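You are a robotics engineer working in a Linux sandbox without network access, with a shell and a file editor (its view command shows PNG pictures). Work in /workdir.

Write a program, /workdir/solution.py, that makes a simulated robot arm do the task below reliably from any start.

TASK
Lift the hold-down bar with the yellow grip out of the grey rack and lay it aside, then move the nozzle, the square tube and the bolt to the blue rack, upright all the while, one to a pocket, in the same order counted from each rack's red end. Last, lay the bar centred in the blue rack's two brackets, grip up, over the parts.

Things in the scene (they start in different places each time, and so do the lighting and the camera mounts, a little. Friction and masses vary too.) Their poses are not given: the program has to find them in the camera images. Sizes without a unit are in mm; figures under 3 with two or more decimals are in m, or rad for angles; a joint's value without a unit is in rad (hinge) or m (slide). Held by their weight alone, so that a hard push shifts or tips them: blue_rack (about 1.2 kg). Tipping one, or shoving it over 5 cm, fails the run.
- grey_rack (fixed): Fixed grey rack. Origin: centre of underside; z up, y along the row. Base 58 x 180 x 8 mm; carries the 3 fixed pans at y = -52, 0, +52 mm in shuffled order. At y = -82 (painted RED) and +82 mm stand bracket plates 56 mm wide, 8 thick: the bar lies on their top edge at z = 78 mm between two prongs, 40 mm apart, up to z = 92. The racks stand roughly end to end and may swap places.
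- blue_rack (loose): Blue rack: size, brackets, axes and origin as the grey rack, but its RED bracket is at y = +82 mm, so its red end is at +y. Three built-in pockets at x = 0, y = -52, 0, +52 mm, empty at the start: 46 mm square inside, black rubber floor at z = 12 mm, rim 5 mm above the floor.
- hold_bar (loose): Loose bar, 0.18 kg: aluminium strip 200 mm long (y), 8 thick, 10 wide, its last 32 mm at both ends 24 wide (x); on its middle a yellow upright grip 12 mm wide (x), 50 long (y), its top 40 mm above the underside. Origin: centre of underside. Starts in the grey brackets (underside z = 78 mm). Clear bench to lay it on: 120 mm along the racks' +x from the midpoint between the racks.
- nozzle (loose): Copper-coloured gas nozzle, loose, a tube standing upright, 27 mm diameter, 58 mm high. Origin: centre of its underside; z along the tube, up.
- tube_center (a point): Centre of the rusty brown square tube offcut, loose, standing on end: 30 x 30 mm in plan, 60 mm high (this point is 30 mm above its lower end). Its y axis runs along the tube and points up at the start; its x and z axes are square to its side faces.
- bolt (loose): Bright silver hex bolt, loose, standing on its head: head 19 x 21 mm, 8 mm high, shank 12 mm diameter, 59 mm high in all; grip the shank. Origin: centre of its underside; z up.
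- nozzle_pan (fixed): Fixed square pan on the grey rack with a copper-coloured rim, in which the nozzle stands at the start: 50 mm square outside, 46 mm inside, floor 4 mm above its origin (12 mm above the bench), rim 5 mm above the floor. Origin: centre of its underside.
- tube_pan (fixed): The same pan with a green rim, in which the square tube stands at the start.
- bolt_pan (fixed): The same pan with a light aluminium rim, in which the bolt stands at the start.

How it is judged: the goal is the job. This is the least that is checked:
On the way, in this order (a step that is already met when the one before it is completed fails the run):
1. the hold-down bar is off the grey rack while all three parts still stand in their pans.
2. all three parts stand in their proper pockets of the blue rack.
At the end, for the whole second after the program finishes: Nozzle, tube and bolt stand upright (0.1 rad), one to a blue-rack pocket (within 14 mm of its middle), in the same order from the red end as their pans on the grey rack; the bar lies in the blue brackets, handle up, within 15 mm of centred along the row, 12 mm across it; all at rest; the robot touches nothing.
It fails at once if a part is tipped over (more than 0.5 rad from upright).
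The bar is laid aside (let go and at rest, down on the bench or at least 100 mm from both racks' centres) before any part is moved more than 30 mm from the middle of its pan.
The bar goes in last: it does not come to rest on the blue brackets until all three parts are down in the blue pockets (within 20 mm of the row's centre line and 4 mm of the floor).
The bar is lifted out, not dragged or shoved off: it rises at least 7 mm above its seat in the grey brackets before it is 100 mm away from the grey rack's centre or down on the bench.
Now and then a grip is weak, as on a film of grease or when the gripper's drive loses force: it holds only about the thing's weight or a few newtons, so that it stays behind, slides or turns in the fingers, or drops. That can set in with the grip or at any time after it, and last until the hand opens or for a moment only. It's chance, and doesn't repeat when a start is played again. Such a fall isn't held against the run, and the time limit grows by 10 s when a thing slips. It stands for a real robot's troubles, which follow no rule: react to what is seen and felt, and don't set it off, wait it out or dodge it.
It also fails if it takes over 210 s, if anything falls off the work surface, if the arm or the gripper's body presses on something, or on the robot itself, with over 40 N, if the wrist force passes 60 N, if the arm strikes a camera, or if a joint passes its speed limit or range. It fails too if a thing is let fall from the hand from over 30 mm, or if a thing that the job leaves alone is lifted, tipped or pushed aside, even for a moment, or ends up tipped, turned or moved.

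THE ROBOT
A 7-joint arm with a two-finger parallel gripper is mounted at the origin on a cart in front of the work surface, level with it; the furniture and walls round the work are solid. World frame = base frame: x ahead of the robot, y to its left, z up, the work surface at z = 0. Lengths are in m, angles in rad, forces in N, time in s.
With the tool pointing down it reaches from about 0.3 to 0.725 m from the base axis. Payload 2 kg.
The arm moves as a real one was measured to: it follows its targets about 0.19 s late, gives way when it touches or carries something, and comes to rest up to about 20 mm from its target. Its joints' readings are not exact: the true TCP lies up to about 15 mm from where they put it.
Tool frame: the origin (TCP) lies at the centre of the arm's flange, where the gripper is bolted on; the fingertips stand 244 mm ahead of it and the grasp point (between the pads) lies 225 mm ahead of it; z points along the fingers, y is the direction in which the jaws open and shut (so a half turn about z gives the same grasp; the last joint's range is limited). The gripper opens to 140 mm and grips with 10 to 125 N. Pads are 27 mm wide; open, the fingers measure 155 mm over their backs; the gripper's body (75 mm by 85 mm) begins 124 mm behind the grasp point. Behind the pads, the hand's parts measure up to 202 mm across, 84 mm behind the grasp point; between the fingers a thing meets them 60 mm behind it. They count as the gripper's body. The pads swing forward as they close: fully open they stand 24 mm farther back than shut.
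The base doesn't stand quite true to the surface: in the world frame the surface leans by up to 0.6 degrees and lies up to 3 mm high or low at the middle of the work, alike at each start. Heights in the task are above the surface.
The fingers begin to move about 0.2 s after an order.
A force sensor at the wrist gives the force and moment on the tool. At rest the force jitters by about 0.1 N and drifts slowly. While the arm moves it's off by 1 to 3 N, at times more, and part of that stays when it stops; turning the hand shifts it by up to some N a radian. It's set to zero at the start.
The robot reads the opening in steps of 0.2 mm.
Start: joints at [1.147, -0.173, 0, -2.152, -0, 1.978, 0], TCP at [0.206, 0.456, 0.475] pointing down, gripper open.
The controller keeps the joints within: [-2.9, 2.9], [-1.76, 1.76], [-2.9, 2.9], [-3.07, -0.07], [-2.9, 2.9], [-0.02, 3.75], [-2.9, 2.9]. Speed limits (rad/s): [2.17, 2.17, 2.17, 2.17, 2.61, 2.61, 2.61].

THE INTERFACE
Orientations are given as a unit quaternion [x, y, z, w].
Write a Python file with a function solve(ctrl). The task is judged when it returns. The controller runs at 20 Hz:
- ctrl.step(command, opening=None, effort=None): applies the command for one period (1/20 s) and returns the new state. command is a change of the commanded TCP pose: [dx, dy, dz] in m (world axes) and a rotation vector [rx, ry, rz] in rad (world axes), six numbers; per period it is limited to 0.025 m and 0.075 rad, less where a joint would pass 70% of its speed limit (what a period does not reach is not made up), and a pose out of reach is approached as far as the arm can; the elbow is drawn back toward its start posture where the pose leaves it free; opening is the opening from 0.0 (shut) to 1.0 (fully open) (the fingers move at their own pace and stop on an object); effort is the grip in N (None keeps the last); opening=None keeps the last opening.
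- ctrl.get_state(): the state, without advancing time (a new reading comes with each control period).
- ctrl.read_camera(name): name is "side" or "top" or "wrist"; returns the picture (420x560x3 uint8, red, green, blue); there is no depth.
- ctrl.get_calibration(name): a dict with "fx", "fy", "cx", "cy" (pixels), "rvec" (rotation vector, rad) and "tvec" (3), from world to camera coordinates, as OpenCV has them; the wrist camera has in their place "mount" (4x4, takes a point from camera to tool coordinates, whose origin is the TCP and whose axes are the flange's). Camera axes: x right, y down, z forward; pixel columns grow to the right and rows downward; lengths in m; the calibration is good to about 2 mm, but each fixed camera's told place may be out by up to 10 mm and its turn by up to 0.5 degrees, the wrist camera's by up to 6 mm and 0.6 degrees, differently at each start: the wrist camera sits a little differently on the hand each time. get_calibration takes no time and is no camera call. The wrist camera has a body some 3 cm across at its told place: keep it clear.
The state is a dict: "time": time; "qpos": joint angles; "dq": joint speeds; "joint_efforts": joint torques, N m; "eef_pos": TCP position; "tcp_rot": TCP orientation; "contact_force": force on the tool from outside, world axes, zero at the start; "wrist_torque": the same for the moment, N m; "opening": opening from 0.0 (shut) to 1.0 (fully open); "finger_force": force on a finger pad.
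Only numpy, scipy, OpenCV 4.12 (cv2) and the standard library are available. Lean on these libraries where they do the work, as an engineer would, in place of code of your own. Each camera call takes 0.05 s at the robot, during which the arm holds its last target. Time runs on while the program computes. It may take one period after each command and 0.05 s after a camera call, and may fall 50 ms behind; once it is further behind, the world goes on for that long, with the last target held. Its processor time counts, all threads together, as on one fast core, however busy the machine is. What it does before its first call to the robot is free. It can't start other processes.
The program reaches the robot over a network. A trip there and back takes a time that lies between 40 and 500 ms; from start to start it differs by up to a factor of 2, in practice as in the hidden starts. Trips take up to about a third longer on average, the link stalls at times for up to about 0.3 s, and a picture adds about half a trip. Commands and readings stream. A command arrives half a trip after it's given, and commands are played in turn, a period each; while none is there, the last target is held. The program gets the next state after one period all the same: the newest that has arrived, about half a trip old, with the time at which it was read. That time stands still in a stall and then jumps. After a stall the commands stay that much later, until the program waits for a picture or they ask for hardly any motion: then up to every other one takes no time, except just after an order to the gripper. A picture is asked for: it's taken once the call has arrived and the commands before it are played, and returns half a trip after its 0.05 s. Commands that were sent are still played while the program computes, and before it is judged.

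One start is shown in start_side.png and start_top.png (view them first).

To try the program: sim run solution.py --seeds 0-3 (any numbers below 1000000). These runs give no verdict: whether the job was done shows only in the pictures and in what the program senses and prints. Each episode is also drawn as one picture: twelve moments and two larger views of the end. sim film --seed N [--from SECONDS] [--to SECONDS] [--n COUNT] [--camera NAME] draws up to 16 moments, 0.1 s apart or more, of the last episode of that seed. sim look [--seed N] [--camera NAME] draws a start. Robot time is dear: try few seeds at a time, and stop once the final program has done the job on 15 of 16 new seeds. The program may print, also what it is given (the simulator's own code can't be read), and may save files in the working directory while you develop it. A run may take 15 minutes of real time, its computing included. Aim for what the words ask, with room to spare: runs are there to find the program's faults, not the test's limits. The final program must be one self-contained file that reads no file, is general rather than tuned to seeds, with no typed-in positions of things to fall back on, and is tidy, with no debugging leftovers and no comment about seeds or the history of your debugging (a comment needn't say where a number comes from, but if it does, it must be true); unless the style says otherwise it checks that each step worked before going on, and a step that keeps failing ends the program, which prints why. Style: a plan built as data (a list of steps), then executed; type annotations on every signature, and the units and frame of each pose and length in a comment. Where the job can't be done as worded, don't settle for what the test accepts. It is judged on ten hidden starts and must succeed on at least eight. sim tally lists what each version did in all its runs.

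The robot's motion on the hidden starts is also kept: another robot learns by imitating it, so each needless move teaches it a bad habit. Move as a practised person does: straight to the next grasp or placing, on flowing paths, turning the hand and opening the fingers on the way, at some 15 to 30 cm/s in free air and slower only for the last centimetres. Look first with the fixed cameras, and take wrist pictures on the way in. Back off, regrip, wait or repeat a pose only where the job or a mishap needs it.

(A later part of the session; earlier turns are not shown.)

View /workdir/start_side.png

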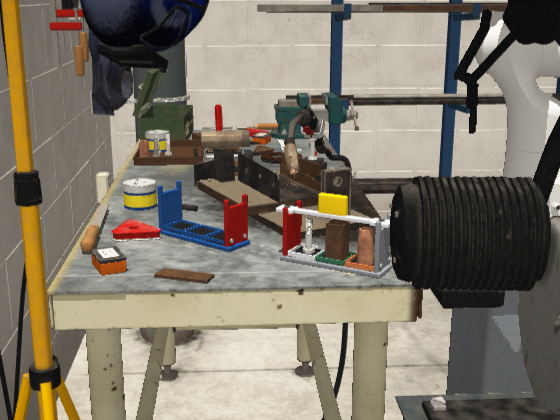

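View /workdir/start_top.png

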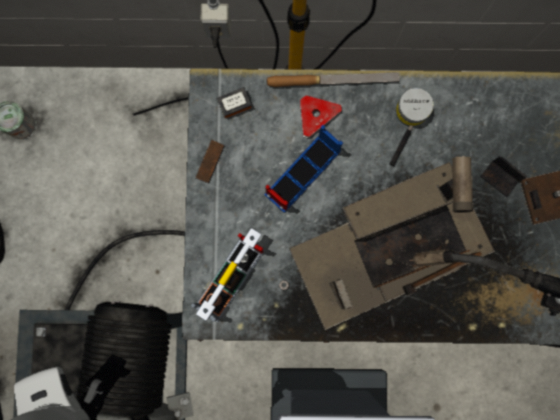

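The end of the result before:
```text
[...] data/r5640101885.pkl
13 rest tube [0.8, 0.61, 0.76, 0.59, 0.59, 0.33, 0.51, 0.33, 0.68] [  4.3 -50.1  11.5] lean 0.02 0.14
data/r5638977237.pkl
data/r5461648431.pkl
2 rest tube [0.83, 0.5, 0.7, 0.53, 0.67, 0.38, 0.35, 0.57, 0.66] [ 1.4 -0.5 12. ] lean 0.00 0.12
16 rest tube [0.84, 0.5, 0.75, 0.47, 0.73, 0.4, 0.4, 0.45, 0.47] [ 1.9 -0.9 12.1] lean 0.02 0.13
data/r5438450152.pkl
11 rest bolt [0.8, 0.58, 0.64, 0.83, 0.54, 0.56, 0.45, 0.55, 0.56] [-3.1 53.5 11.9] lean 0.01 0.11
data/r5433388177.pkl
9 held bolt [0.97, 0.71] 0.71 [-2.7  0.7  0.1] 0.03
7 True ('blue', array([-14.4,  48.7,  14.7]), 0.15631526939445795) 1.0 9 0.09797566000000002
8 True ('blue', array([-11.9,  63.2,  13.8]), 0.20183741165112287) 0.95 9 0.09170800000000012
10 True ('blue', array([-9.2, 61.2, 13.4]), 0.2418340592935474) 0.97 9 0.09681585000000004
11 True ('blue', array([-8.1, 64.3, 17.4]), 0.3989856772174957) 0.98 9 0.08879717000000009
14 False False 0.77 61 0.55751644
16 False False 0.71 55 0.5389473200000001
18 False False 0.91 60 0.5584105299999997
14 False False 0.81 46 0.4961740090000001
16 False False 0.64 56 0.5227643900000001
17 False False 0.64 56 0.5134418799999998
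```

```bash
cd /workdir; cat src/[1-4]_*.py > solution.py; sed -n '150,$p' solution.py | head -c 29000; awk 'length>100{print FILENAME":"FNR": "length}' solution.py
```

```bash
cd /workdir; sed -n '/^# -* the job/,$p' solution.py
```

```text
# Tool frame (m): origin at the flange, z along the fingers, y across the jaws.
GRASP_POINT = np.array([0.0, 0.0, 225 * MM])
TIP_REACH = 19 * MM  # of the fingertips past the grasp point
FULL_OPENING = 140 * MM


def pad_model(gap: float) -> list[Solid]:
    """The finger pads in the tool frame, `gap` (m) apart. They swing on 100 mm links."""
    half = gap / MM / 2
    tip = 144 + np.sqrt(100 ** 2 - (half - 5) ** 2)
    return [box((-13.5, 13.5), (half * side, (half + 7.5) * side), (tip - 65, tip), "black")
            for side in (-1, 1)]


def linkage_model(gap: float) -> list[Solid]:
    """Generous bounds of the hand behind the pads, in the tool frame."""
    half = gap / MM / 2
    tip = pad_model(gap)[0].corners[:, 2].max() / MM
    model = [box((-17, 17), (-70, 70), (80, 100), "unknown")]
    for side in (-1, 1):
        model.append(box((-16, 16), ((half + 4) * side, (half + 45) * side),
                         (tip - 75, tip - 36), "unknown"))
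        knuckle = box((-21, 21), ((4 + half / 3) * side, 80 * side), (100, 105), "unknown")
        joint = box((-21, 21), ((half + 1) * side, (half + 50) * side),
                    (tip - 70, tip - 62), "unknown")
        model.append(Solid(np.vstack([knuckle.corners, joint.corners]), "unknown"))
    return model


# ---------------------------------------------------------------- vision

def contrast(inner: str, outer: str) -> Array:
    """The unit colour step expected from `outer` to `inner`; zero if none can be relied on.

    Hue is preferred to brightness, which shadows change.
    """
    step = np.subtract(PAINTS[inner], PAINTS[outer]).astype(float)
    hue = step - step.mean()
    if "unknown" in (inner, outer):
        return np.zeros(3)
    if np.linalg.norm(hue) > 20:
        return hue / np.linalg.norm(hue)
    return np.sign(step) / 4 if abs(step.mean()) > 60 else np.zeros(3)


PAINT_INDEX = {paint: index for index, paint in enumerate(PAINTS)}
CONTRASTS = np.array([[contrast(a, b) for b in PAINTS] for a in PAINTS], np.float32)
TINTS = np.array([contrast(paint, "grey") * (paint in ("copper", "rust", "yellow"))
                  for paint in PAINTS], np.float32)


class Outline(NamedTuple):
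    """Points on the visible colour edges of a model."""
    points: Array   # N x 3, m, in the model's frame
    normals: Array  # N x 2, unit vectors in the picture, pointing out of the solid
    steps: Array    # N x 3, the colour step expected from outside to inside
    tints: Array    # N x 3, the hue that must show just inside; zero if any will do


class Fit(NamedTuple):
    pose: Array     # of the model, in the view's frame
    quality: float  # the share of the model's visible outline that the picture confirms


class View:
    """A picture, the pose of its camera, and the solids (same frame) that screen it."""

    ZOOM = 3          # cells per px when working out what hides what
    MIN_SLOPE = 2.0   # colour levels per px that count as an edge

    def __init__(self, image: Array, lens: dict[str, Any], camera: Array,
                 screen: Sequence[Solid] = ()) -> None:
        self.image = cv2.GaussianBlur(image.astype(np.float32), (0, 0), 0.6)
        self.focal = np.array([lens["fx"], lens["fy"]])    # px
        self.centre = np.array([lens["cx"], lens["cy"]])   # px
        self.camera = camera
        self.to_camera = np.linalg.inv(camera)
        self.screen = list(screen)

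    def project(self, points: Array) -> Array:
        local = apply(self.to_camera, points)
        return local[..., :2] / local[..., 2:] * self.focal + self.centre

    def on_plane(self, pixels: Array, height: float) -> Array:
        """Where the rays through `pixels` meet the level plane at `height` (m)."""
        rays = np.c_[(pixels - self.centre) / self.focal, np.ones(len(pixels))]
        rays = rays @ self.camera[:3, :3].T
        eye = self.camera[:3, 3]
        return eye + rays * ((height - eye[2]) / rays[:, 2:])

    def outline(self, model: Sequence[Solid], pose: Array, around: Sequence[Solid]) -> Outline:
        """Sample the model's outline wherever `around` and the screen leave it in sight."""
        solids = placed(model, pose) + list(around)
        order = sorted(range(len(solids)), key=lambda i: self._depth_rank(solids[i]))
        order += range(len(solids), len(solids) + len(self.screen))
        solids += self.screen
        owner = np.zeros(np.array(self.image.shape[:2]) * self.ZOOM, np.uint8)
        points, normals, owners = [], [], []
        for i in order:
            pixels = self.project(solids[i].corners)
            hull = cv2.convexHull(pixels.astype(np.float32), returnPoints=False).ravel()
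            cv2.fillConvexPoly(owner, self._cells(pixels[hull]), i + 1)
            if i < len(model):
                run = np.r_[hull, hull[0]]
                sides = np.diff(pixels[run], axis=0)
                lengths = np.hypot(*sides.T) + 1e-9
                ends = np.r_[0, np.cumsum(lengths)]
                along = np.arange(1.0, ends[-1], 2.0)
                side = np.searchsorted(ends, along) - 1
                share = ((along - ends[side]) / lengths[side])[:, None]
                corners = model[i].corners[run]
                points.append(corners[side] * (1 - share) + corners[side + 1] * share)
                normals.append((sides / lengths[:, None])[side] @ [[0, -1], [1, 0]])
                owners.append(np.full(len(side), i + 1))
        points, normals, owners = map(np.concatenate, (points, normals, owners))
        pixels = self.project(apply(pose, points))
        paints = np.array([PAINT_INDEX["bench"]] + [PAINT_INDEX[s.paint] for s in solids])
        limit = np.array(owner.shape[::-1]) - 1
        inner, outer, beyond = (
            owner[tuple(np.clip(self._cells(pixels + reach * normals), 0, limit).T[::-1])]
            for reach in (-0.6, 0.8, 2.0))
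        steps = CONTRASTS[paints[inner], paints[outer]]
        keep = ((inner == owners) & steps.any(axis=1) & (paints[beyond] != PAINT_INDEX["unknown"])
                & np.all((pixels > 4) & (pixels < limit / self.ZOOM - 4), axis=1))
        return Outline(points[keep], normals[keep], steps[keep], TINTS[paints[inner[keep]]])

    def _cells(self, pixels: Array) -> Array:
        return np.round(pixels * self.ZOOM).astype(np.int32)

    def _depth_rank(self, solid: Solid) -> tuple[int, float]:
        """Painting order for a camera above: by level, and upright neighbours far to near."""
        low, high = solid.corners.min(axis=0), solid.corners.max(axis=0)
        if high[2] - low[2] > 45 * MM and low[2] < 60 * MM:
            return 1, -float(np.hypot(*((low + high) / 2 - self.camera[:3, 3])[:2]))
        return (2 if high[2] > 60 * MM else 0), high[2]

    def sample(self, pixels: Array) -> Array:
        """The colours (... x N x 3) at `pixels` (... x N x 2)."""
        rows = pixels.reshape(-1, pixels.shape[-2], 2).astype(np.float32)
        colours = cv2.remap(self.image, rows, None, cv2.INTER_LINEAR, borderMode=cv2.BORDER_REPLICATE)
        return colours.reshape(*pixels.shape[:-1], 3)

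    def colour(self, points: Array) -> Array:
        """The mean red, green and blue at which the points appear."""
        return self.sample(self.project(points)).mean(axis=0)

    def level(self, pixels: Array, outline: Outline, out: Array | float) -> Array:
        """The colour along each expected step, `out` (px) outside the outline at `pixels`."""
        return np.einsum("...nc,nc->...n", self.sample(pixels + out * outline.normals), outline.steps)

    def tinted(self, pixels: Array, outline: Outline) -> Array:
        """Whether the solid's own hue shows just inside the outline at `pixels`."""
        inside = self.sample(pixels - 1.5 * outline.normals)
        return (np.einsum("...nc,nc->...n", inside, outline.tints) > 6) | ~outline.tints.any(axis=1)

    def search(self, model: Sequence[Solid], pose: Array, around: Sequence[Solid],
               span: float, stride: float, turns: Sequence[float] = (0.0,)) -> Fit:
        """Try the model at shifts of up to `span` (m) in its own x and y, and at `turns` (rad)."""
        grid = np.arange(-span, span + stride / 2, stride)
        shifts = np.array(list(itertools.product(grid, grid, [0.0]))) @ pose[:3, :3].T
        best = Fit(pose, -1.0)
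        for turn in turns:
            start = pose @ make_pose((0, 0, 0), (0, 0, turn))
            outline = self.outline(model, start, around)
            if len(outline.points) < 8:
                continue
            outline = Outline(*(field[::1 + len(field) // 160] for field in outline))
            pixels = self.project(apply(start, outline.points) + shifts[:, None])
            slopes = (self.level(pixels, outline, -1.5) - self.level(pixels, outline, 1.5)) / 3
            scores = np.mean(np.tanh(slopes / (3 * self.MIN_SLOPE)) * self.tinted(pixels, outline), 1)
            if scores.max() > best.quality:
                best = Fit(make_pose(shifts[scores.argmax()]) @ start, float(scores.max()))
        return best

    def refine(self, model: Sequence[Solid], pose: Array, around: Sequence[Solid],
               spread: Sequence[float], prior: Array | None = None,
               reaches: Sequence[float] = (4.0, 2.5, 1.5)) -> Fit:
        """Fit the model's outline to the picture's edges, sought within `reaches` (px).

        `spread` is how far the pose may be expected to lie from `prior` (by default `pose`):
        x, y, z (m) and a rotation vector (rad) in the model's frame; 0 holds a value fixed.
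        """
        spread = np.array(spread, float)
        free = spread > 0
        prior = pose if prior is None else prior
        offset = np.linalg.inv(prior) @ pose
        guess = np.r_[offset[:3, 3], cv2.Rodrigues(offset[:3, :3])[0].ravel()][free] / spread[free]

        def posed(values: Array) -> Array:
            change = np.zeros(6)
            change[free] = values * spread[free]
            return prior @ make_pose(change[:3], change[3:])

        quality = 0.0
        for reach in reaches:
            outline = self.outline(model, posed(guess), around)
            if len(outline.points) < 8:
                return Fit(posed(guess), 0.0)
            pixels = self.project(apply(posed(guess), outline.points))
            distances = np.arange(-reach - 0.5, reach + 0.6, 0.5)
            slopes = -np.diff(self.level(pixels, outline, distances[:, None, None]).T) / 0.5
            middles = distances[:-1] + 0.25
            peak = (slopes * np.exp(-0.5 * (middles / reach) ** 2))[:, 1:-1].argmax(axis=1) + 1
            before, top, after = (slopes[np.arange(len(peak)), peak + k] for k in (-1, 0, 1))
            found = ((top > self.MIN_SLOPE)
                     & self.tinted(pixels + middles[peak, None] * outline.normals, outline))
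            fine = np.clip((after - before) / np.maximum(2 * top - before - after, 1e-3), -2, 2)
            edges = np.sum(pixels * outline.normals, axis=1) + middles[peak] + fine / 4

            def misses(values: Array) -> Array:
                seen = self.project(apply(posed(values), outline.points))
                return np.sum(seen * outline.normals, axis=1) - edges

            def residuals(change: Array) -> Array:
                miss = misses(guess + change)[found] / (0.3 * reach)
                return np.r_[0.6 * np.sign(miss) * np.sqrt(np.log1p(miss ** 2)), guess + change]

            guess = guess + least_squares(residuals, np.zeros(len(guess)), max_nfev=10, ftol=1e-3).x
            quality = float(np.mean(found & (np.abs(misses(guess)) < 1.2)))
        return Fit(posed(guess), quality)


def blobs(view: View, hue: int, height: float) -> list[Array]:
    """Level poses (world), y along their length, of the largest patches of an OpenCV hue."""
    hsv = cv2.cvtColor(view.image.astype(np.uint8), cv2.COLOR_RGB2HSV)
    mask = cv2.inRange(hsv, (hue - 10, 110, 50), (hue + 10, 255, 255))
    count, labels, stats, _ = cv2.connectedComponentsWithStats(mask)
    poses = []
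    for label in sorted(range(1, count), key=lambda k: -stats[k, cv2.CC_STAT_AREA])[:8]:
        if stats[label, cv2.CC_STAT_AREA] >= 25:
            points = view.on_plane(np.argwhere(labels == label)[:, ::-1], height)[:, :2]
            across = np.linalg.eigh(np.cov(points.T))[1][:, 0]
            poses.append(make_pose((*points.mean(axis=0), 0), (0, 0, np.arctan2(*across[::-1]))))
    return poses


def find_rack(view: View, model: Sequence[Solid], hue: int, height: float, red_end: int) -> Fit:
    """The rack's pose (world) in the top picture, from a patch of `hue` at `height` (m) on it."""
    fits = [view.search(model, pose, (), 27 * MM, 3 * MM, (0.0, np.pi))
            for pose in blobs(view, hue, height) if 0.25 < np.hypot(*pose[:2, 3]) < 0.8]
    if not fits:
        return Fit(np.eye(4), 0.0)
    pose = max(fits, key=lambda fit: fit.quality).pose
    prongs = np.array([(x, 82 * red_end, z) for x in (-24, -20, 20, 24) for z in (78, 85)]) * MM
    pose = max((pose, pose @ make_pose((0, 0, 0), (0, 0, np.pi))),
               key=lambda p: view.colour(apply(p, prongs)) @ contrast("red", "grey"))
    pose = view.search(model, pose, (), 8 * MM, 2 * MM, np.linspace(-0.12, 0.12, 5)).pose
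    return view.refine(model, pose, (), (0.01, 0.01, 0, 0, 0, 0.1), reaches=(2.5, 1.5))


def read_order(view: View, rack: Array) -> tuple[tuple[Thing, ...], float]:
    """The parts in the grey rack from -y to +y, by their pans' rims, and the lead in colour
    levels of that order over the next best."""
    sides = np.array([(x, y, 16) for x in (-24, 24) for y in range(-18, 19, 3)]) * MM
    colours = [view.colour(apply(rack, sides + (0, y, 0))) for y in SLOT_Y]
    scores = {order: sum(colour @ contrast(part.rim, "grey") for colour, part in zip(colours, order)
                         if part.rim != "silver")
              for order in itertools.permutations(PARTS)}
    best, second = sorted(scores, key=scores.get, reverse=True)[:2]
    return best, float(scores[best] - scores[second])


def measure_mount(image: Array, lens: dict[str, Any], gap: float) -> Fit:
    """The wrist camera's pose in the tool frame, from the pads, `gap` (m) apart, in its picture."""
    told = np.array(lens["mount"])
    pads = placed(pad_model(gap), np.linalg.inv(told))
    view = View(image, lens, np.eye(4), placed(linkage_model(gap), np.linalg.inv(told)))
    pose = view.search(pads, np.eye(4), (), 9 * MM, 1.5 * MM).pose
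    fit = view.refine(pads, pose, (), (3 * MM,) * 3 + (0.005,) * 3, np.eye(4))
    return Fit(told @ np.linalg.inv(fit.pose), fit.quality)


# ---------------------------------------------------------------- motion

PERIOD = 0.05         # s
TRAVEL_SPEED = 0.35   # m/s, peak, in free air
LIFT_SPEED = 0.26     # m/s, peak, into and out of a rack
TOUCH_SPEED = 0.05    # m/s, peak, over the last two centimetres
TURN_SPEED = 1.3      # rad/s, peak
SAG = np.array([0, 0, 4 * MM, 0, 0, 0])  # the trim against running low at the end of a fast descent


def pointing_down(yaw: float) -> Rotation:
    return Rotation.from_euler("xz", (np.pi, yaw))


def at_height(goal: Array, z: float) -> Array:
    """The hand goal moved to the world height `z` (m)."""
    return np.array([goal[0], goal[1], z, goal[3]])


def never() -> bool:
    return False


class Leg(NamedTuple):
    """One straight stretch of a path."""
    goal: Array                # hand goal
    speed: float               # m/s, peak
    lead: float = 0.0          # s by which it starts before the leg ahead of it ends
    gap: float | None = None   # m, to set the fingers to as it starts
    trim: Array | None = None  # to change over to along it


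class Arm:
    """Streams smooth paths of the grasp point, and trims out the arm's sag and stiction.

    The trim is added to every goal: a shift (m) and a rotation vector (rad), in the world.
    """

    def __init__(self, ctrl: Any) -> None:
        self.ctrl = ctrl
        self.state: dict[str, Any] = ctrl.get_state()
        self.goal = np.r_[self.position(), heading(self.tool())]
        self.trim = np.zeros(6)
        self.sent = (self.position(), self.attitude())  # the last command: grasp point and attitude
        self.forces: deque[float] = deque([0.0], maxlen=3)
        self.picture_times: list[float] = []

    def attitude(self) -> Rotation:
        return Rotation.from_quat(self.state["tcp_rot"])

    def tool(self) -> Array:
        """The tool's pose in the world, as last read."""
        return make_pose(self.state["eef_pos"], self.attitude().as_rotvec())

    def position(self) -> Array:
        """The grasp point in the world (m), as last read."""
        return apply(self.tool(), GRASP_POINT)

    def gap(self) -> float:
        """The distance between the pads (m)."""
        return self.state["opening"] * FULL_OPENING

    def support(self) -> float:
        """The upward force on the tool (N), over the last few readings."""
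        return float(np.mean(self.forces))

    def lag(self) -> int:
        """Periods between a command and the reading that shows it carried out."""
        return min(round((np.median(self.picture_times) + 0.15) / PERIOD), 30)

    def better_trim(self) -> Array:
        """The level and turning trim against the miss of the hand, now at rest.

        Only part of the miss is made up, since the joints' stiction eases once they move again.
        """
        point, turn = self.sent
        miss = np.r_[point - self.position(), (turn * self.attitude().inv()).as_rotvec()]
        limit = np.array([20 * MM, 20 * MM, 0.0, 0.06, 0.06, 0.06])
        return np.clip(0.8 * miss, -limit, limit)

    def picture(self, camera: str) -> Array:
        """Take a picture. The wait for it measures the link's round trip."""
        before = self.state["time"]
        image = self.ctrl.read_camera(camera)
        self.state = self.ctrl.get_state()
        self.picture_times.append(self.state["time"] - before)
        return image

    def tick(self, goal: Array, gap: float | None = None, effort: float | None = None) -> None:
        """Command the hand goal, and if given the fingers' gap (m) and grip (N), for one period."""
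        last_point, last_turn = self.sent
        point = goal[:3] + self.trim[:3]
        turn = Rotation.from_rotvec(self.trim[3:]) * pointing_down(goal[3])
        shift = point - turn.apply(GRASP_POINT) - (last_point - last_turn.apply(GRASP_POINT))
        self.state = self.ctrl.step(np.r_[shift, (turn * last_turn.inv()).as_rotvec()],
                                    None if gap is None else gap / FULL_OPENING, effort)
        self.goal = goal
        self.sent = (point, turn)
        self.forces.append(self.state["contact_force"][2])

    def glide(self, legs: Sequence[Leg], stop: Callable[[], bool] = never) -> bool:
        """Follow the legs as one flowing path. Breaks off, returning True, once `stop` holds."""
        knots = [np.r_[self.goal, self.trim]]
        for leg in legs:
            knots.append(np.r_[leg.goal, knots[-1][4:] if leg.trim is None else leg.trim])
        moves = np.diff(knots, axis=0)
        spans = np.array([max(1.875 * np.linalg.norm(move[:3]) / leg.speed,
                              1.875 * abs(move[3]) / TURN_SPEED, 0.35)
                          for move, leg in zip(moves, legs)])
        starts = np.zeros(len(legs))
        for k in range(1, len(legs)):
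            starts[k] = starts[k - 1] + max(spans[k - 1] - legs[k].lead, 0.0)
        for time in np.arange(PERIOD, max(starts + spans) + PERIOD / 2, PERIOD):
            phase = np.clip((time - starts) / spans, 0, 1)
            knot = knots[0] + (phase ** 3 * (10 - 15 * phase + 6 * phase ** 2)) @ moves
            gaps = [leg.gap for leg, start in zip(legs, starts)
                    if leg.gap is not None and time - PERIOD <= start < time]
            self.trim = knot[4:]
            self.tick(knot[:4], gaps[-1] if gaps else None)
            if stop():
                return True
        return False

    def hold(self, periods: int, stop: Callable[[], bool] = never) -> bool:
        """Keep the goal for up to `periods`. Returns True as soon as `stop` holds."""
        for _ in range(periods):
            if stop():
                return True
            self.tick(self.goal)
        return stop()


# ---------------------------------------------------------------- what is known of the scene

class Place(NamedTuple):
    """A spot on the centre line of a site: "grey" (rack), "blue" (rack) or "bench"."""
    site: str
    y: float  # m, in the site's frame
    z: float  # m, in the site's frame, of the underside of a thing resting there


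class Scene:
    """The poses of the sites in the world, and of each resting thing in its site's frame."""

    GOOD_FIT = 0.55

    def __init__(self, top: View) -> None:
        seat = make_pose((0, 0, SEAT_Z))
        self.models = {"blue": rack_model("blue", 1, ["blue"] * 3)}
        blue = find_rack(top, self.models["blue"], 110, 25 * MM, 1)
        loaded = rack_model("grey", -1, ["grey"] * 3) + placed(BAR.model, seat)
        grey = find_rack(top, loaded, 27, 110 * MM, -1)
        if min(blue.quality, grey.quality) < 0.4:
            raise Mishap("the top camera does not show both racks")
        self.order, lead = read_order(top, grey.pose)
        if lead < 2:
            raise Mishap("the top camera does not show the order of the pans")
        self.models["grey"] = rack_model("grey", -1, [part.rim for part in self.order])
        self.sites = {"grey": grey.pose, "blue": blue.pose, "bench": np.eye(4)}
        self.resting = {part: ("grey", make_pose((0, y, FLOOR_Z)))
                        for part, y in zip(self.order, SLOT_Y)}
        self.resting[BAR] = ("grey", seat)
        self.seen: set[str] = set()  # the racks that the wrist camera has measured
        self._site_bench()

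    def _site_bench(self) -> None:
        """The clear bench: 120 mm along the racks' +x from the midpoint between them."""
        middle = (self.sites["grey"] + self.sites["blue"]) / 2
        self.sites["bench"] = (make_pose(middle[:3, 3], (0, 0, heading(middle)))
                               @ make_pose((120 * MM, 0, 0)))

    def pose(self, thing: Thing) -> Array:
        """A resting thing's pose in the world."""
        site, pose = self.resting[thing]
        return self.sites[site] @ pose

    def set_pose(self, thing: Thing, site: str, pose: Array) -> None:
        """Note that the thing rests on the site, at `pose` in the world."""
        self.resting[thing] = (site, np.linalg.inv(self.sites[site]) @ pose)

    def solids(self, without: str = "") -> list[Solid]:
        """The racks, less the one named, and the resting things, in the world."""
        models = [(model, self.sites[rack]) for rack, model in self.models.items() if rack != without]
        models += [(thing.model, self.pose(thing)) for thing in self.resting]
        return [solid for model, pose in models for solid in placed(model, pose)]

    def is_at(self, thing: Thing, place: Place) -> bool:
        if thing not in self.resting or self.resting[thing][0] != place.site:
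            return False
        pose = self.resting[thing][1]
        if place.site == "bench":
            return abs(pose[0, 3]) + 100 * MM * abs(pose[0, 1]) < 30 * MM
        return lean(pose) < 0.09 and np.abs(pose[:2, 3] - (0, place.y)).max() < thing.leeway

    def measure_rack(self, view: View, rack: str) -> None:
        """Update the rack's pose, and with it all on it, from a wrist picture."""
        model, before, around = self.models[rack], self.sites[rack], self.solids(rack)
        if rack in self.seen:
            start = view.search(model, before, around, 8 * MM, 2 * MM).pose
        else:
            load = [solid for thing, (site, pose) in self.resting.items() if site == rack
                    for solid in placed(thing.model, pose)]
            start = view.search(model + load, before, (), 36 * MM, 3 * MM).pose
        self.sites[rack] = start
        prior = start if rack in self.seen else levelled(start, start[2, 3])
        depth, tilt = (3 * MM, 0.003) if rack in self.seen else (10 * MM, 0.008)
        fit = view.refine(model, start, self.solids(rack),
                          (10 * MM, 10 * MM, depth, tilt, tilt, 0.03), prior)
        if fit.quality < self.GOOD_FIT:
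            self.sites[rack] = before
            self.seen.discard(rack)
            raise Mishap(f"the wrist camera does not show the {rack} rack")
        self.sites[rack] = fit.pose
        if rack == "grey" and not self.seen:  # the top camera is out by much the same at both racks
            self.sites["blue"] = make_pose(fit.pose[:3, 3] - before[:3, 3]) @ self.sites["blue"]
            self._site_bench()
        self.seen.add(rack)

    def fit_thing(self, view: View, thing: Thing, site: str, guess: Array, span: float,
                  turns: Sequence[float]) -> Fit:
        """The thing within `span` (m) and at one of `turns` (rad) of the upright `guess` (world).

        A part in a rack may also be leaning, with its foot out on the rim.
        """
        model, around = thing.model, self.solids()
        spread = np.array([5 * MM, 5 * MM, 1 * MM, 0.01, 0.01, 0.1 * bool(thing.symmetry)])
        pose = view.search(model, guess, around, span, 1.5 * MM,
                           turns if thing.symmetry else (0.0,)).pose
        best = view.refine(model, pose, around, spread, reaches=(2.5, 1.5))
        if thing is BAR or site == "bench" or best.quality > 0.85:
            return best
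        needed = max(best.quality + 0.12, 0.7)
        to_rack = np.linalg.inv(self.sites[site])
        slot = min(SLOT_Y, key=lambda y: abs(y - (to_rack @ guess)[1, 3]))
        for angle, (x, y) in itertools.product((0.19, 0.38), ((1, 0), (-1, 0), (0, 1), (0, -1))):
            foot = (12 * MM * x, slot + 12 * MM * y, FLOOR_Z + angle * 13 * MM)
            leaning = self.sites[site] @ make_pose(foot, (angle * y, -angle * x, 0))
            pose = view.search(model, leaning, around, 9 * MM, 1.5 * MM).pose
            fit = view.refine(model, pose, around, spread + (0, 0, 0, 0.04, 0.04, 0),
                              reaches=(2.5, 1.5))
            foot_out = ((to_rack @ fit.pose)[:2, 3] - (0, slot)) @ (x, y)
            if foot_out > thing.leeway - MM and fit.quality > needed:
                best, needed = fit, fit.quality
        return best

    def measure_thing(self, view: View, thing: Thing) -> None:
        """Update a resting thing's pose from a wrist picture, or forget it if it is not there."""
        site, pose = self.resting.pop(thing)
        height = pose[2, 3] if site == "bench" else SEAT_Z if thing is BAR else FLOOR_Z
        turns = (-0.04, 0.0, 0.04) if thing is BAR else (-0.2, -0.1, 0.0, 0.1, 0.2)
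        fit = self.fit_thing(view, thing, site, self.sites[site] @ levelled(pose, height),
                             12 * MM, turns)
        if fit.quality < self.GOOD_FIT:
            raise Mishap(f"the {thing.name} is not standing where it was")
        self.set_pose(thing, site, fit.pose)

    def seek(self, view: View, thing: Thing, near: Array) -> bool:
        """Look for a lost thing, standing upright, outward from the world point `near` (m)."""
        spots = []
        for rack in self.models:
            places = [(0, 0, SEAT_Z)] if thing is BAR else [(0, y, FLOOR_Z) for y in SLOT_Y]
            spots += [(rack, self.sites[rack] @ make_pose(place)) for place in places]
        bench = self.sites["bench"]
        if thing is BAR:
            spots += [("bench", make_pose((0, 0, bench[2, 3])) @ pose)
                      for pose in blobs(view, 27, bench[2, 3] + 35 * MM)]
        else:
            grid = np.arange(-90, 91, 30) * MM
            tiles = [np.array([near[0] + x, near[1] + y, bench[2, 3]]) for x in grid for y in grid]
            spots += [("bench", make_pose(tile, (0, 0, heading(bench)))) for tile in tiles
                      if not self._under_rack(tile)]
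        turns = np.linspace(-0.08, 0.08, 5) if thing is BAR else np.linspace(-0.65, 0.65, 6)
        best_site, best = "", Fit(np.eye(4), 0.0)
        for site, guess in sorted(spots, key=lambda spot: np.hypot(*(spot[1][:2, 3] - near[:2]))):
            if np.hypot(*(guess[:2, 3] - near[:2])) > 110 * MM or best.quality > 0.85:
                break
            fit = self.fit_thing(view, thing, site, guess, 16.5 * MM, turns)
            if fit.quality > best.quality:
                best_site, best = site, fit
        if best.quality > (0.85 if best_site == "bench" and thing is not BAR else 0.7):
            self.set_pose(thing, best_site, best.pose)
        return thing in self.resting

    def _under_rack(self, point: Array) -> bool:
        return any(np.all(np.abs(apply(np.linalg.inv(self.sites[rack]), point)[:2]) < (0.03, 0.09))
                   for rack in self.models)


# ---------------------------------------------------------------- the job

GRIP_FORCE = 30.0              # N
TOUCH_FORCE = 2.5            solution.py:289: 102
solution.py:298: 102
solution.py:319: 102
solution.py:604: 102
solution.py:716: 102
solution.py:817: 101
```

```text
# ---------------------------------------------------------------- the job

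GRIP_FORCE = 30.0              # N
TOUCH_FORCE = 2.5              # N, a thing has been set down
PRESS_FORCE = 10.0             # N, the way down is blocked
APPROACH_GAP = 64 * MM         # between the pads on the way to a grasp
CARRY_Z = PRONG_Z + 42 * MM    # m above the bench: a carried thing's underside, room to slip included
PASS_Z = PRONG_Z + 28 * MM     # m above the bench: the empty fingertips
LOOK_SHORT = 22 * MM           # height above a grasp or placing at which the picture is taken
ATTEMPTS = 4


class Step(NamedTuple):
    """Take the thing from wherever it rests and set it down at the target."""
    thing: Thing
    target: Place


def make_plan(order: Sequence[Thing]) -> list[Step]:
    """`order` is counted from the grey rack's red end, at -y; the blue rack's red end is at +y."""
    return [Step(BAR, Place("bench", 0.0, 0.0)),
            *(Step(part, Place("blue", y, FLOOR_Z)) for part, y in zip(order, reversed(SLOT_Y))),
            Step(BAR, Place("blue", 0.0, SEAT_Z))]


def corner(height: float) -> float:
    """For how long (s) a rise or fall of `height` (m) may overlap the level stretch."""
    return min(0.38, height / LIFT_SPEED)


def survey(arm: Arm) -> Scene:
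    lens = arm.ctrl.get_calibration("top")
    camera = np.linalg.inv(make_pose(lens["tvec"], lens["rvec"]))
    for _ in range(ATTEMPTS):
        try:
            return Scene(View(arm.picture("top"), lens, camera))
        except Mishap as mishap:
            reason = mishap
    raise Failure(reason)


class Worker:
    """Carries out the plan's steps."""

    def __init__(self, arm: Arm, scene: Scene) -> None:
        self.arm, self.scene = arm, scene
        self.lens = arm.ctrl.get_calibration("wrist")
        self.mount: Array | None = None  # the wrist camera's pose in the tool frame
        self.held: Thing | None = None
        self.grip = np.eye(4)            # the held thing's pose in the tool frame
        self.last_held = np.zeros(3)     # m, world: where the step's thing was last known to be
        self.trims = dict.fromkeys(scene.sites, SAG)  # learnt at each site
        # Of the two headings that put the jaws across the row, the one nearer the wrist's middle.
        grey = scene.sites["grey"]
        azimuth = np.arctan2(grey[1, 3], grey[0, 3])
        self.row_yaw = azimuth + wrap(heading(grey) + np.pi / 2 - azimuth, np.pi)

    def execute(self, step: Step) -> None:
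        thing, target = step
        for attempt in range(ATTEMPTS):
            try:
                if self.held is None and thing not in self.scene.resting:
                    self.find_again(thing)
                if self.held is None and not self.scene.is_at(thing, target):
                    self.pick(thing)
                if self.held is not None:
                    self.put(thing, target)
                print(f"{self.arm.state['time']:.1f} s: {thing.name} is in place ({target.site})")
                return
            except Mishap as mishap:
                reason = mishap
                print(f"{self.arm.state['time']:.1f} s: {reason}")
        raise Failure(f"the {thing.name} is not in place after {ATTEMPTS} attempts: {reason}")

    def withdraw(self) -> None:
        """Lift the hand clear of everything."""
        self.arm.glide([Leg(at_height(self.arm.goal, max(self.pass_height(), self.arm.goal[2])),
                            LIFT_SPEED)])

    # ---- seeing and feeling

    def look(self, site: str) -> View:
        """Take a wrist picture, and measure the site's rack in it."""
        arm = self.arm
        image = arm.picture("wrist")
        self.check_held()
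        tool, gap = arm.tool(), arm.gap()
        if self.mount is None:
            fit = measure_mount(image, self.lens, gap)
            if fit.quality < 0.6:
                raise Mishap("the wrist camera does not show the finger pads")
            self.mount = fit.pose
        camera = tool @ self.mount
        hand = pad_model(gap) + linkage_model(gap)
        screen = hand + (placed(self.held.model, self.grip) if self.held else [])
        view = View(image, self.lens, camera,
                    [Solid(solid.corners, "unknown") for solid in placed(screen, tool)])
        if site in self.scene.models:
            self.scene.measure_rack(view, site)
        if self.held is not None:
            screen = hand if self.held is BAR else pad_model(gap)
            self.measure_grip(View(image, self.lens, camera, placed(screen, tool)))
        return view

    def measure_grip(self, view: View) -> None:
        """Follow the held thing if it has slid or swung between the pads."""
        tool, model, around = self.arm.tool(), self.held.model, self.scene.solids()
        best = view.refine(model, tool @ self.grip, around, (1.5 * MM, 3 * MM, 0.5 * MM, 0.01, 0, 0),
                           reaches=(5.0, 2.5, 1.5))
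        needed = max(best.quality + 0.2, 0.65)
        if best.quality < 0.6:
            pinch = apply(np.linalg.inv(self.grip), GRASP_POINT)  # m, in the thing's frame
            for swing, slide in itertools.product((0, -0.15, 0.15, -0.3, 0.3), range(0, 41, 10)):
                start = (tool @ self.grip @ make_pose(pinch - (0, 0, slide * MM), (swing, 0, 0))
                         @ make_pose(-pinch))
                start = view.search(model, start, around, 4 * MM, 2 * MM).pose
                fit = view.refine(model, start, around, (1.5 * MM, 3 * MM, 4 * MM, 0.05, 0.02, 0),
                                  reaches=(3.0, 1.5))
                if fit.quality > needed:
                    best, needed = fit, fit.quality + 0.05
        if best.quality >= 0.6:
            self.grip = np.linalg.inv(tool) @ best.pose

    def dropped(self) -> bool:
        """Whether the fingers have shut on nothing; while they have not, notes where they are."""
        if self.held is None:
            return False
        if self.arm.gap() < self.held.width / 2:
            return True
        if self.arm.gap() > 0.75 * self.held.width:
            self.last_held = self.arm.position()
        return False

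    def check_held(self) -> None:
        if self.dropped():
            name, self.held = self.held.name, None
            raise Mishap(f"the {name} slipped out of the fingers")

    # ---- goals

    def across(self, pose: Array) -> float:
        """The hand's yaw (rad, world) that puts the jaws along the x axis of `pose` (world)."""
        return self.row_yaw + wrap(heading(pose) + np.pi / 2 - self.row_yaw, np.pi)

    def grasp_goal(self, thing: Thing) -> Array:
        pose, site = self.scene.pose(thing), self.scene.resting[thing][0]
        yaw = self.across(pose if thing is BAR else self.scene.sites[site])
        if thing is TUBE:  # the jaws square up what the brackets leave no room to follow
            room = np.pi / 4 if site == "bench" else 0.15
            yaw += np.clip(wrap(heading(pose) - yaw, thing.symmetry), -room, room)
        return np.r_[apply(pose, np.array([0, 0, thing.grasp_z])), yaw]

    def place_goal(self, target: Place) -> Array:
        site = self.scene.sites[target.site]
        yaw = self.across(site)
        reach = pointing_down(yaw).apply(self.grip[:3, 3] - GRASP_POINT)
        return np.r_[apply(site, np.array([0, target.y, target.z])) - reach, yaw]

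    def pass_height(self) -> float:
        """The world height (m) at which the grasp point may cross the racks."""
        bench = self.scene.sites["bench"][2, 3]
        if self.held is not None:
            return bench + CARRY_Z + self.grip[2, 3] - GRASP_POINT[2]
        seated = BAR in self.scene.resting and self.scene.resting[BAR][0] != "bench"
        return bench + PASS_Z + TIP_REACH + (36 * MM if seated else 0.0)

    # ---- moves

    def way_to(self, goal: Array, site: str, gap: float | None = None) -> list[Leg]:
        """Up, over and down to the hand goal, with the corners rounded."""
        start, trim = self.arm.goal, self.trims[site]
        if np.hypot(*(goal - start)[:2]) < 15 * MM and start[2] < goal[2] + 20 * MM:
            return [Leg(goal, LIFT_SPEED, gap=gap, trim=trim)]
        height = max(self.pass_height(), start[2], goal[2])
        rise, fall = height - start[2], height - goal[2]
        legs = [Leg(at_height(goal, height), TRAVEL_SPEED, corner(rise), gap, trim)]
        if rise > 5 * MM:
            legs.insert(0, Leg(at_height(start, height), LIFT_SPEED))
        if fall > 0:
            legs.append(Leg(goal, LIFT_SPEED, corner(fall)))
        return legs

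    def approach(self, goal: Array, site: str, gap: float | None = None) -> None:
        """Go to the hand goal and come to rest there, minding the grip and the way down."""
        arm = self.arm
        free = arm.support()

        def trouble() -> bool:
            return self.dropped() or arm.support() > free + PRESS_FORCE

        if arm.glide(self.way_to(goal, site, gap), trouble) or arm.hold(4, trouble):
            self.check_held()
            arm.tick(at_height(arm.goal, arm.position()[2] + LOOK_SHORT))
            arm.hold(8)
            if self.held is None or np.hypot(*(goal - arm.goal)[:2]) > 15 * MM:
                raise Mishap("the way is blocked")

    def way_in(self, goal: Array, site: str) -> list[Leg]:
        """The last stretch: line up over the hand goal, and go straight down to it."""
        trim = self.arm.better_trim()
        self.trims[site] = trim + SAG
        aside = np.hypot(*(goal[:2] - self.arm.position()[:2]))
        lead = 0.35 if aside < 3 * MM else 0.15
        speed = TOUCH_SPEED * max(1.0, (self.arm.goal[2] - goal[2]) / (25 * MM))
        return [Leg(at_height(goal, self.arm.goal[2]), 0.1, trim=trim), Leg(goal, speed, lead)]

    def pick(self, thing: Thing) -> None:
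        arm, scene = self.arm, self.scene
        site = scene.resting[thing][0]
        goal = self.grasp_goal(thing)
        self.last_held = goal[:3]
        known = site == "bench" or site in scene.seen
        self.approach(at_height(goal, goal[2] + LOOK_SHORT if known else self.pass_height()),
                      site, APPROACH_GAP)
        scene.measure_thing(self.look(site), thing)
        free = arm.support()
        if arm.glide(self.way_in(self.grasp_goal(thing), site),
                     lambda: arm.support() > free + PRESS_FORCE):
            raise Mishap(f"the way down to the {thing.name} is blocked")
        arm.tick(arm.goal, 0.0, GRIP_FORCE)
        firm = arm.hold(arm.lag() + 25, lambda: arm.state["finger_force"] > GRIP_FORCE / 2
                        and arm.gap() < thing.width + 3 * MM)
        if not firm or arm.gap() < thing.width - 5 * MM:
            arm.tick(arm.goal, APPROACH_GAP)
            arm.hold(8)
            raise Mishap(f"no firm grip on the {thing.name}")
        # The jaws centre the thing and square it up; along the pads it stays where it was.
        grip = np.linalg.inv(arm.tool()) @ scene.pose(thing)
        side = np.sign(grip[1, 0]) if thing is BAR else 1.0
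        self.grip = (make_pose((grip[0, 3], 0, grip[2, 3]), (0, -np.arcsin(grip[0, 2]), 0))
                     @ make_pose((0, 0, 0), pointing_down(side * np.pi / 2).as_rotvec()))
        self.held = thing
        del scene.resting[thing]

    def put(self, thing: Thing, target: Place) -> None:
        arm, scene, site = self.arm, self.scene, target.site
        if site != "bench" and site not in scene.seen:
            self.approach(at_height(self.place_goal(target), self.pass_height()), site)
            self.look(site)
        goal = self.place_goal(target)
        self.approach(at_height(goal, goal[2] + LOOK_SHORT), site)
        self.look(site)
        self.set_down(self.place_goal(target), site)
        pose = np.linalg.inv(scene.sites[site]) @ arm.tool() @ self.grip
        scene.resting[thing] = (site, levelled(pose, np.clip(pose[2, 3], -4 * MM, 4 * MM)
                                               if site == "bench" else target.z))
        self.held = None
        arm.tick(at_height(arm.goal, arm.position()[2]), thing.width + 24 * MM)
        arm.hold(7)
        scene.measure_thing(self.look(site), thing)
        if not scene.is_at(thing, target):
            raise Mishap(f"the {thing.name} came to rest off the middle of its place")

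    def set_down(self, goal: Array, site: str) -> None:
        """Lower the held thing to the hand goal, and on until its support is felt.

        A bar that touches too early is pressed on a little, in case it hangs askew.
        """
        arm = self.arm
        free = arm.support()

        def landed() -> bool:
            level = self.held is not BAR or arm.position()[2] < goal[2] + 7 * MM
            return self.dropped() or arm.support() > free + (TOUCH_FORCE if level else PRESS_FORCE)

        felt = (arm.glide(self.way_in(at_height(goal, goal[2] - 4 * MM), site), landed)
                or arm.hold(arm.lag(), landed)
                or arm.glide([Leg(at_height(goal, goal[2] - 30 * MM), 0.025)], landed)
                or arm.hold(arm.lag(), landed))
        self.check_held()
        if not felt:
            raise Mishap(f"nothing was felt under the {self.held.name}")

    def find_again(self, thing: Thing) -> None:
        """Open the hand and look for the thing from above, about where it was last known to be."""
        arm, scene = self.arm, self.scene
        arm.tick(arm.goal, APPROACH_GAP)
        arm.hold(6)
        site = min(scene.sites,
                   key=lambda name: np.hypot(*(scene.sites[name][:2, 3] - self.last_held[:2])))
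        height = self.pass_height() + 36 * MM * (thing is BAR)
        yaw = self.across(scene.sites[site])
        for along in (0.0, 70 * MM, -70 * MM):
            spot = self.last_held + along * scene.sites[site][:3, 1]
            self.approach(np.r_[spot[:2], height, yaw], site)
            if not scene.seek(self.look(site), thing, spot):
                continue
            if scene.resting[thing][0] != "bench" or thing is BAR:
                return
            # Clutter on the bench can pass for a part from one side: confirm from above it.
            spot = scene.pose(thing)[:3, 3]
            del scene.resting[thing]
            self.approach(np.r_[spot[:2], height, yaw], "bench")
            if scene.seek(self.look("bench"), thing, spot):
                if np.linalg.norm(scene.pose(thing)[:3, 3] - spot) < 10 * MM:
                    return
                del scene.resting[thing]
        raise Failure(f"the {thing.name} is nowhere to be seen standing upright")


def solve(ctrl: Any) -> None:
    arm = Arm(ctrl)
    try:
        scene = survey(arm)
        worker = Worker(arm, scene)
        for step in make_plan(scene.order):
            worker.execute(step)
        worker.withdraw()
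    except Failure as failure:
        print(f"Stopped: {failure}")
```

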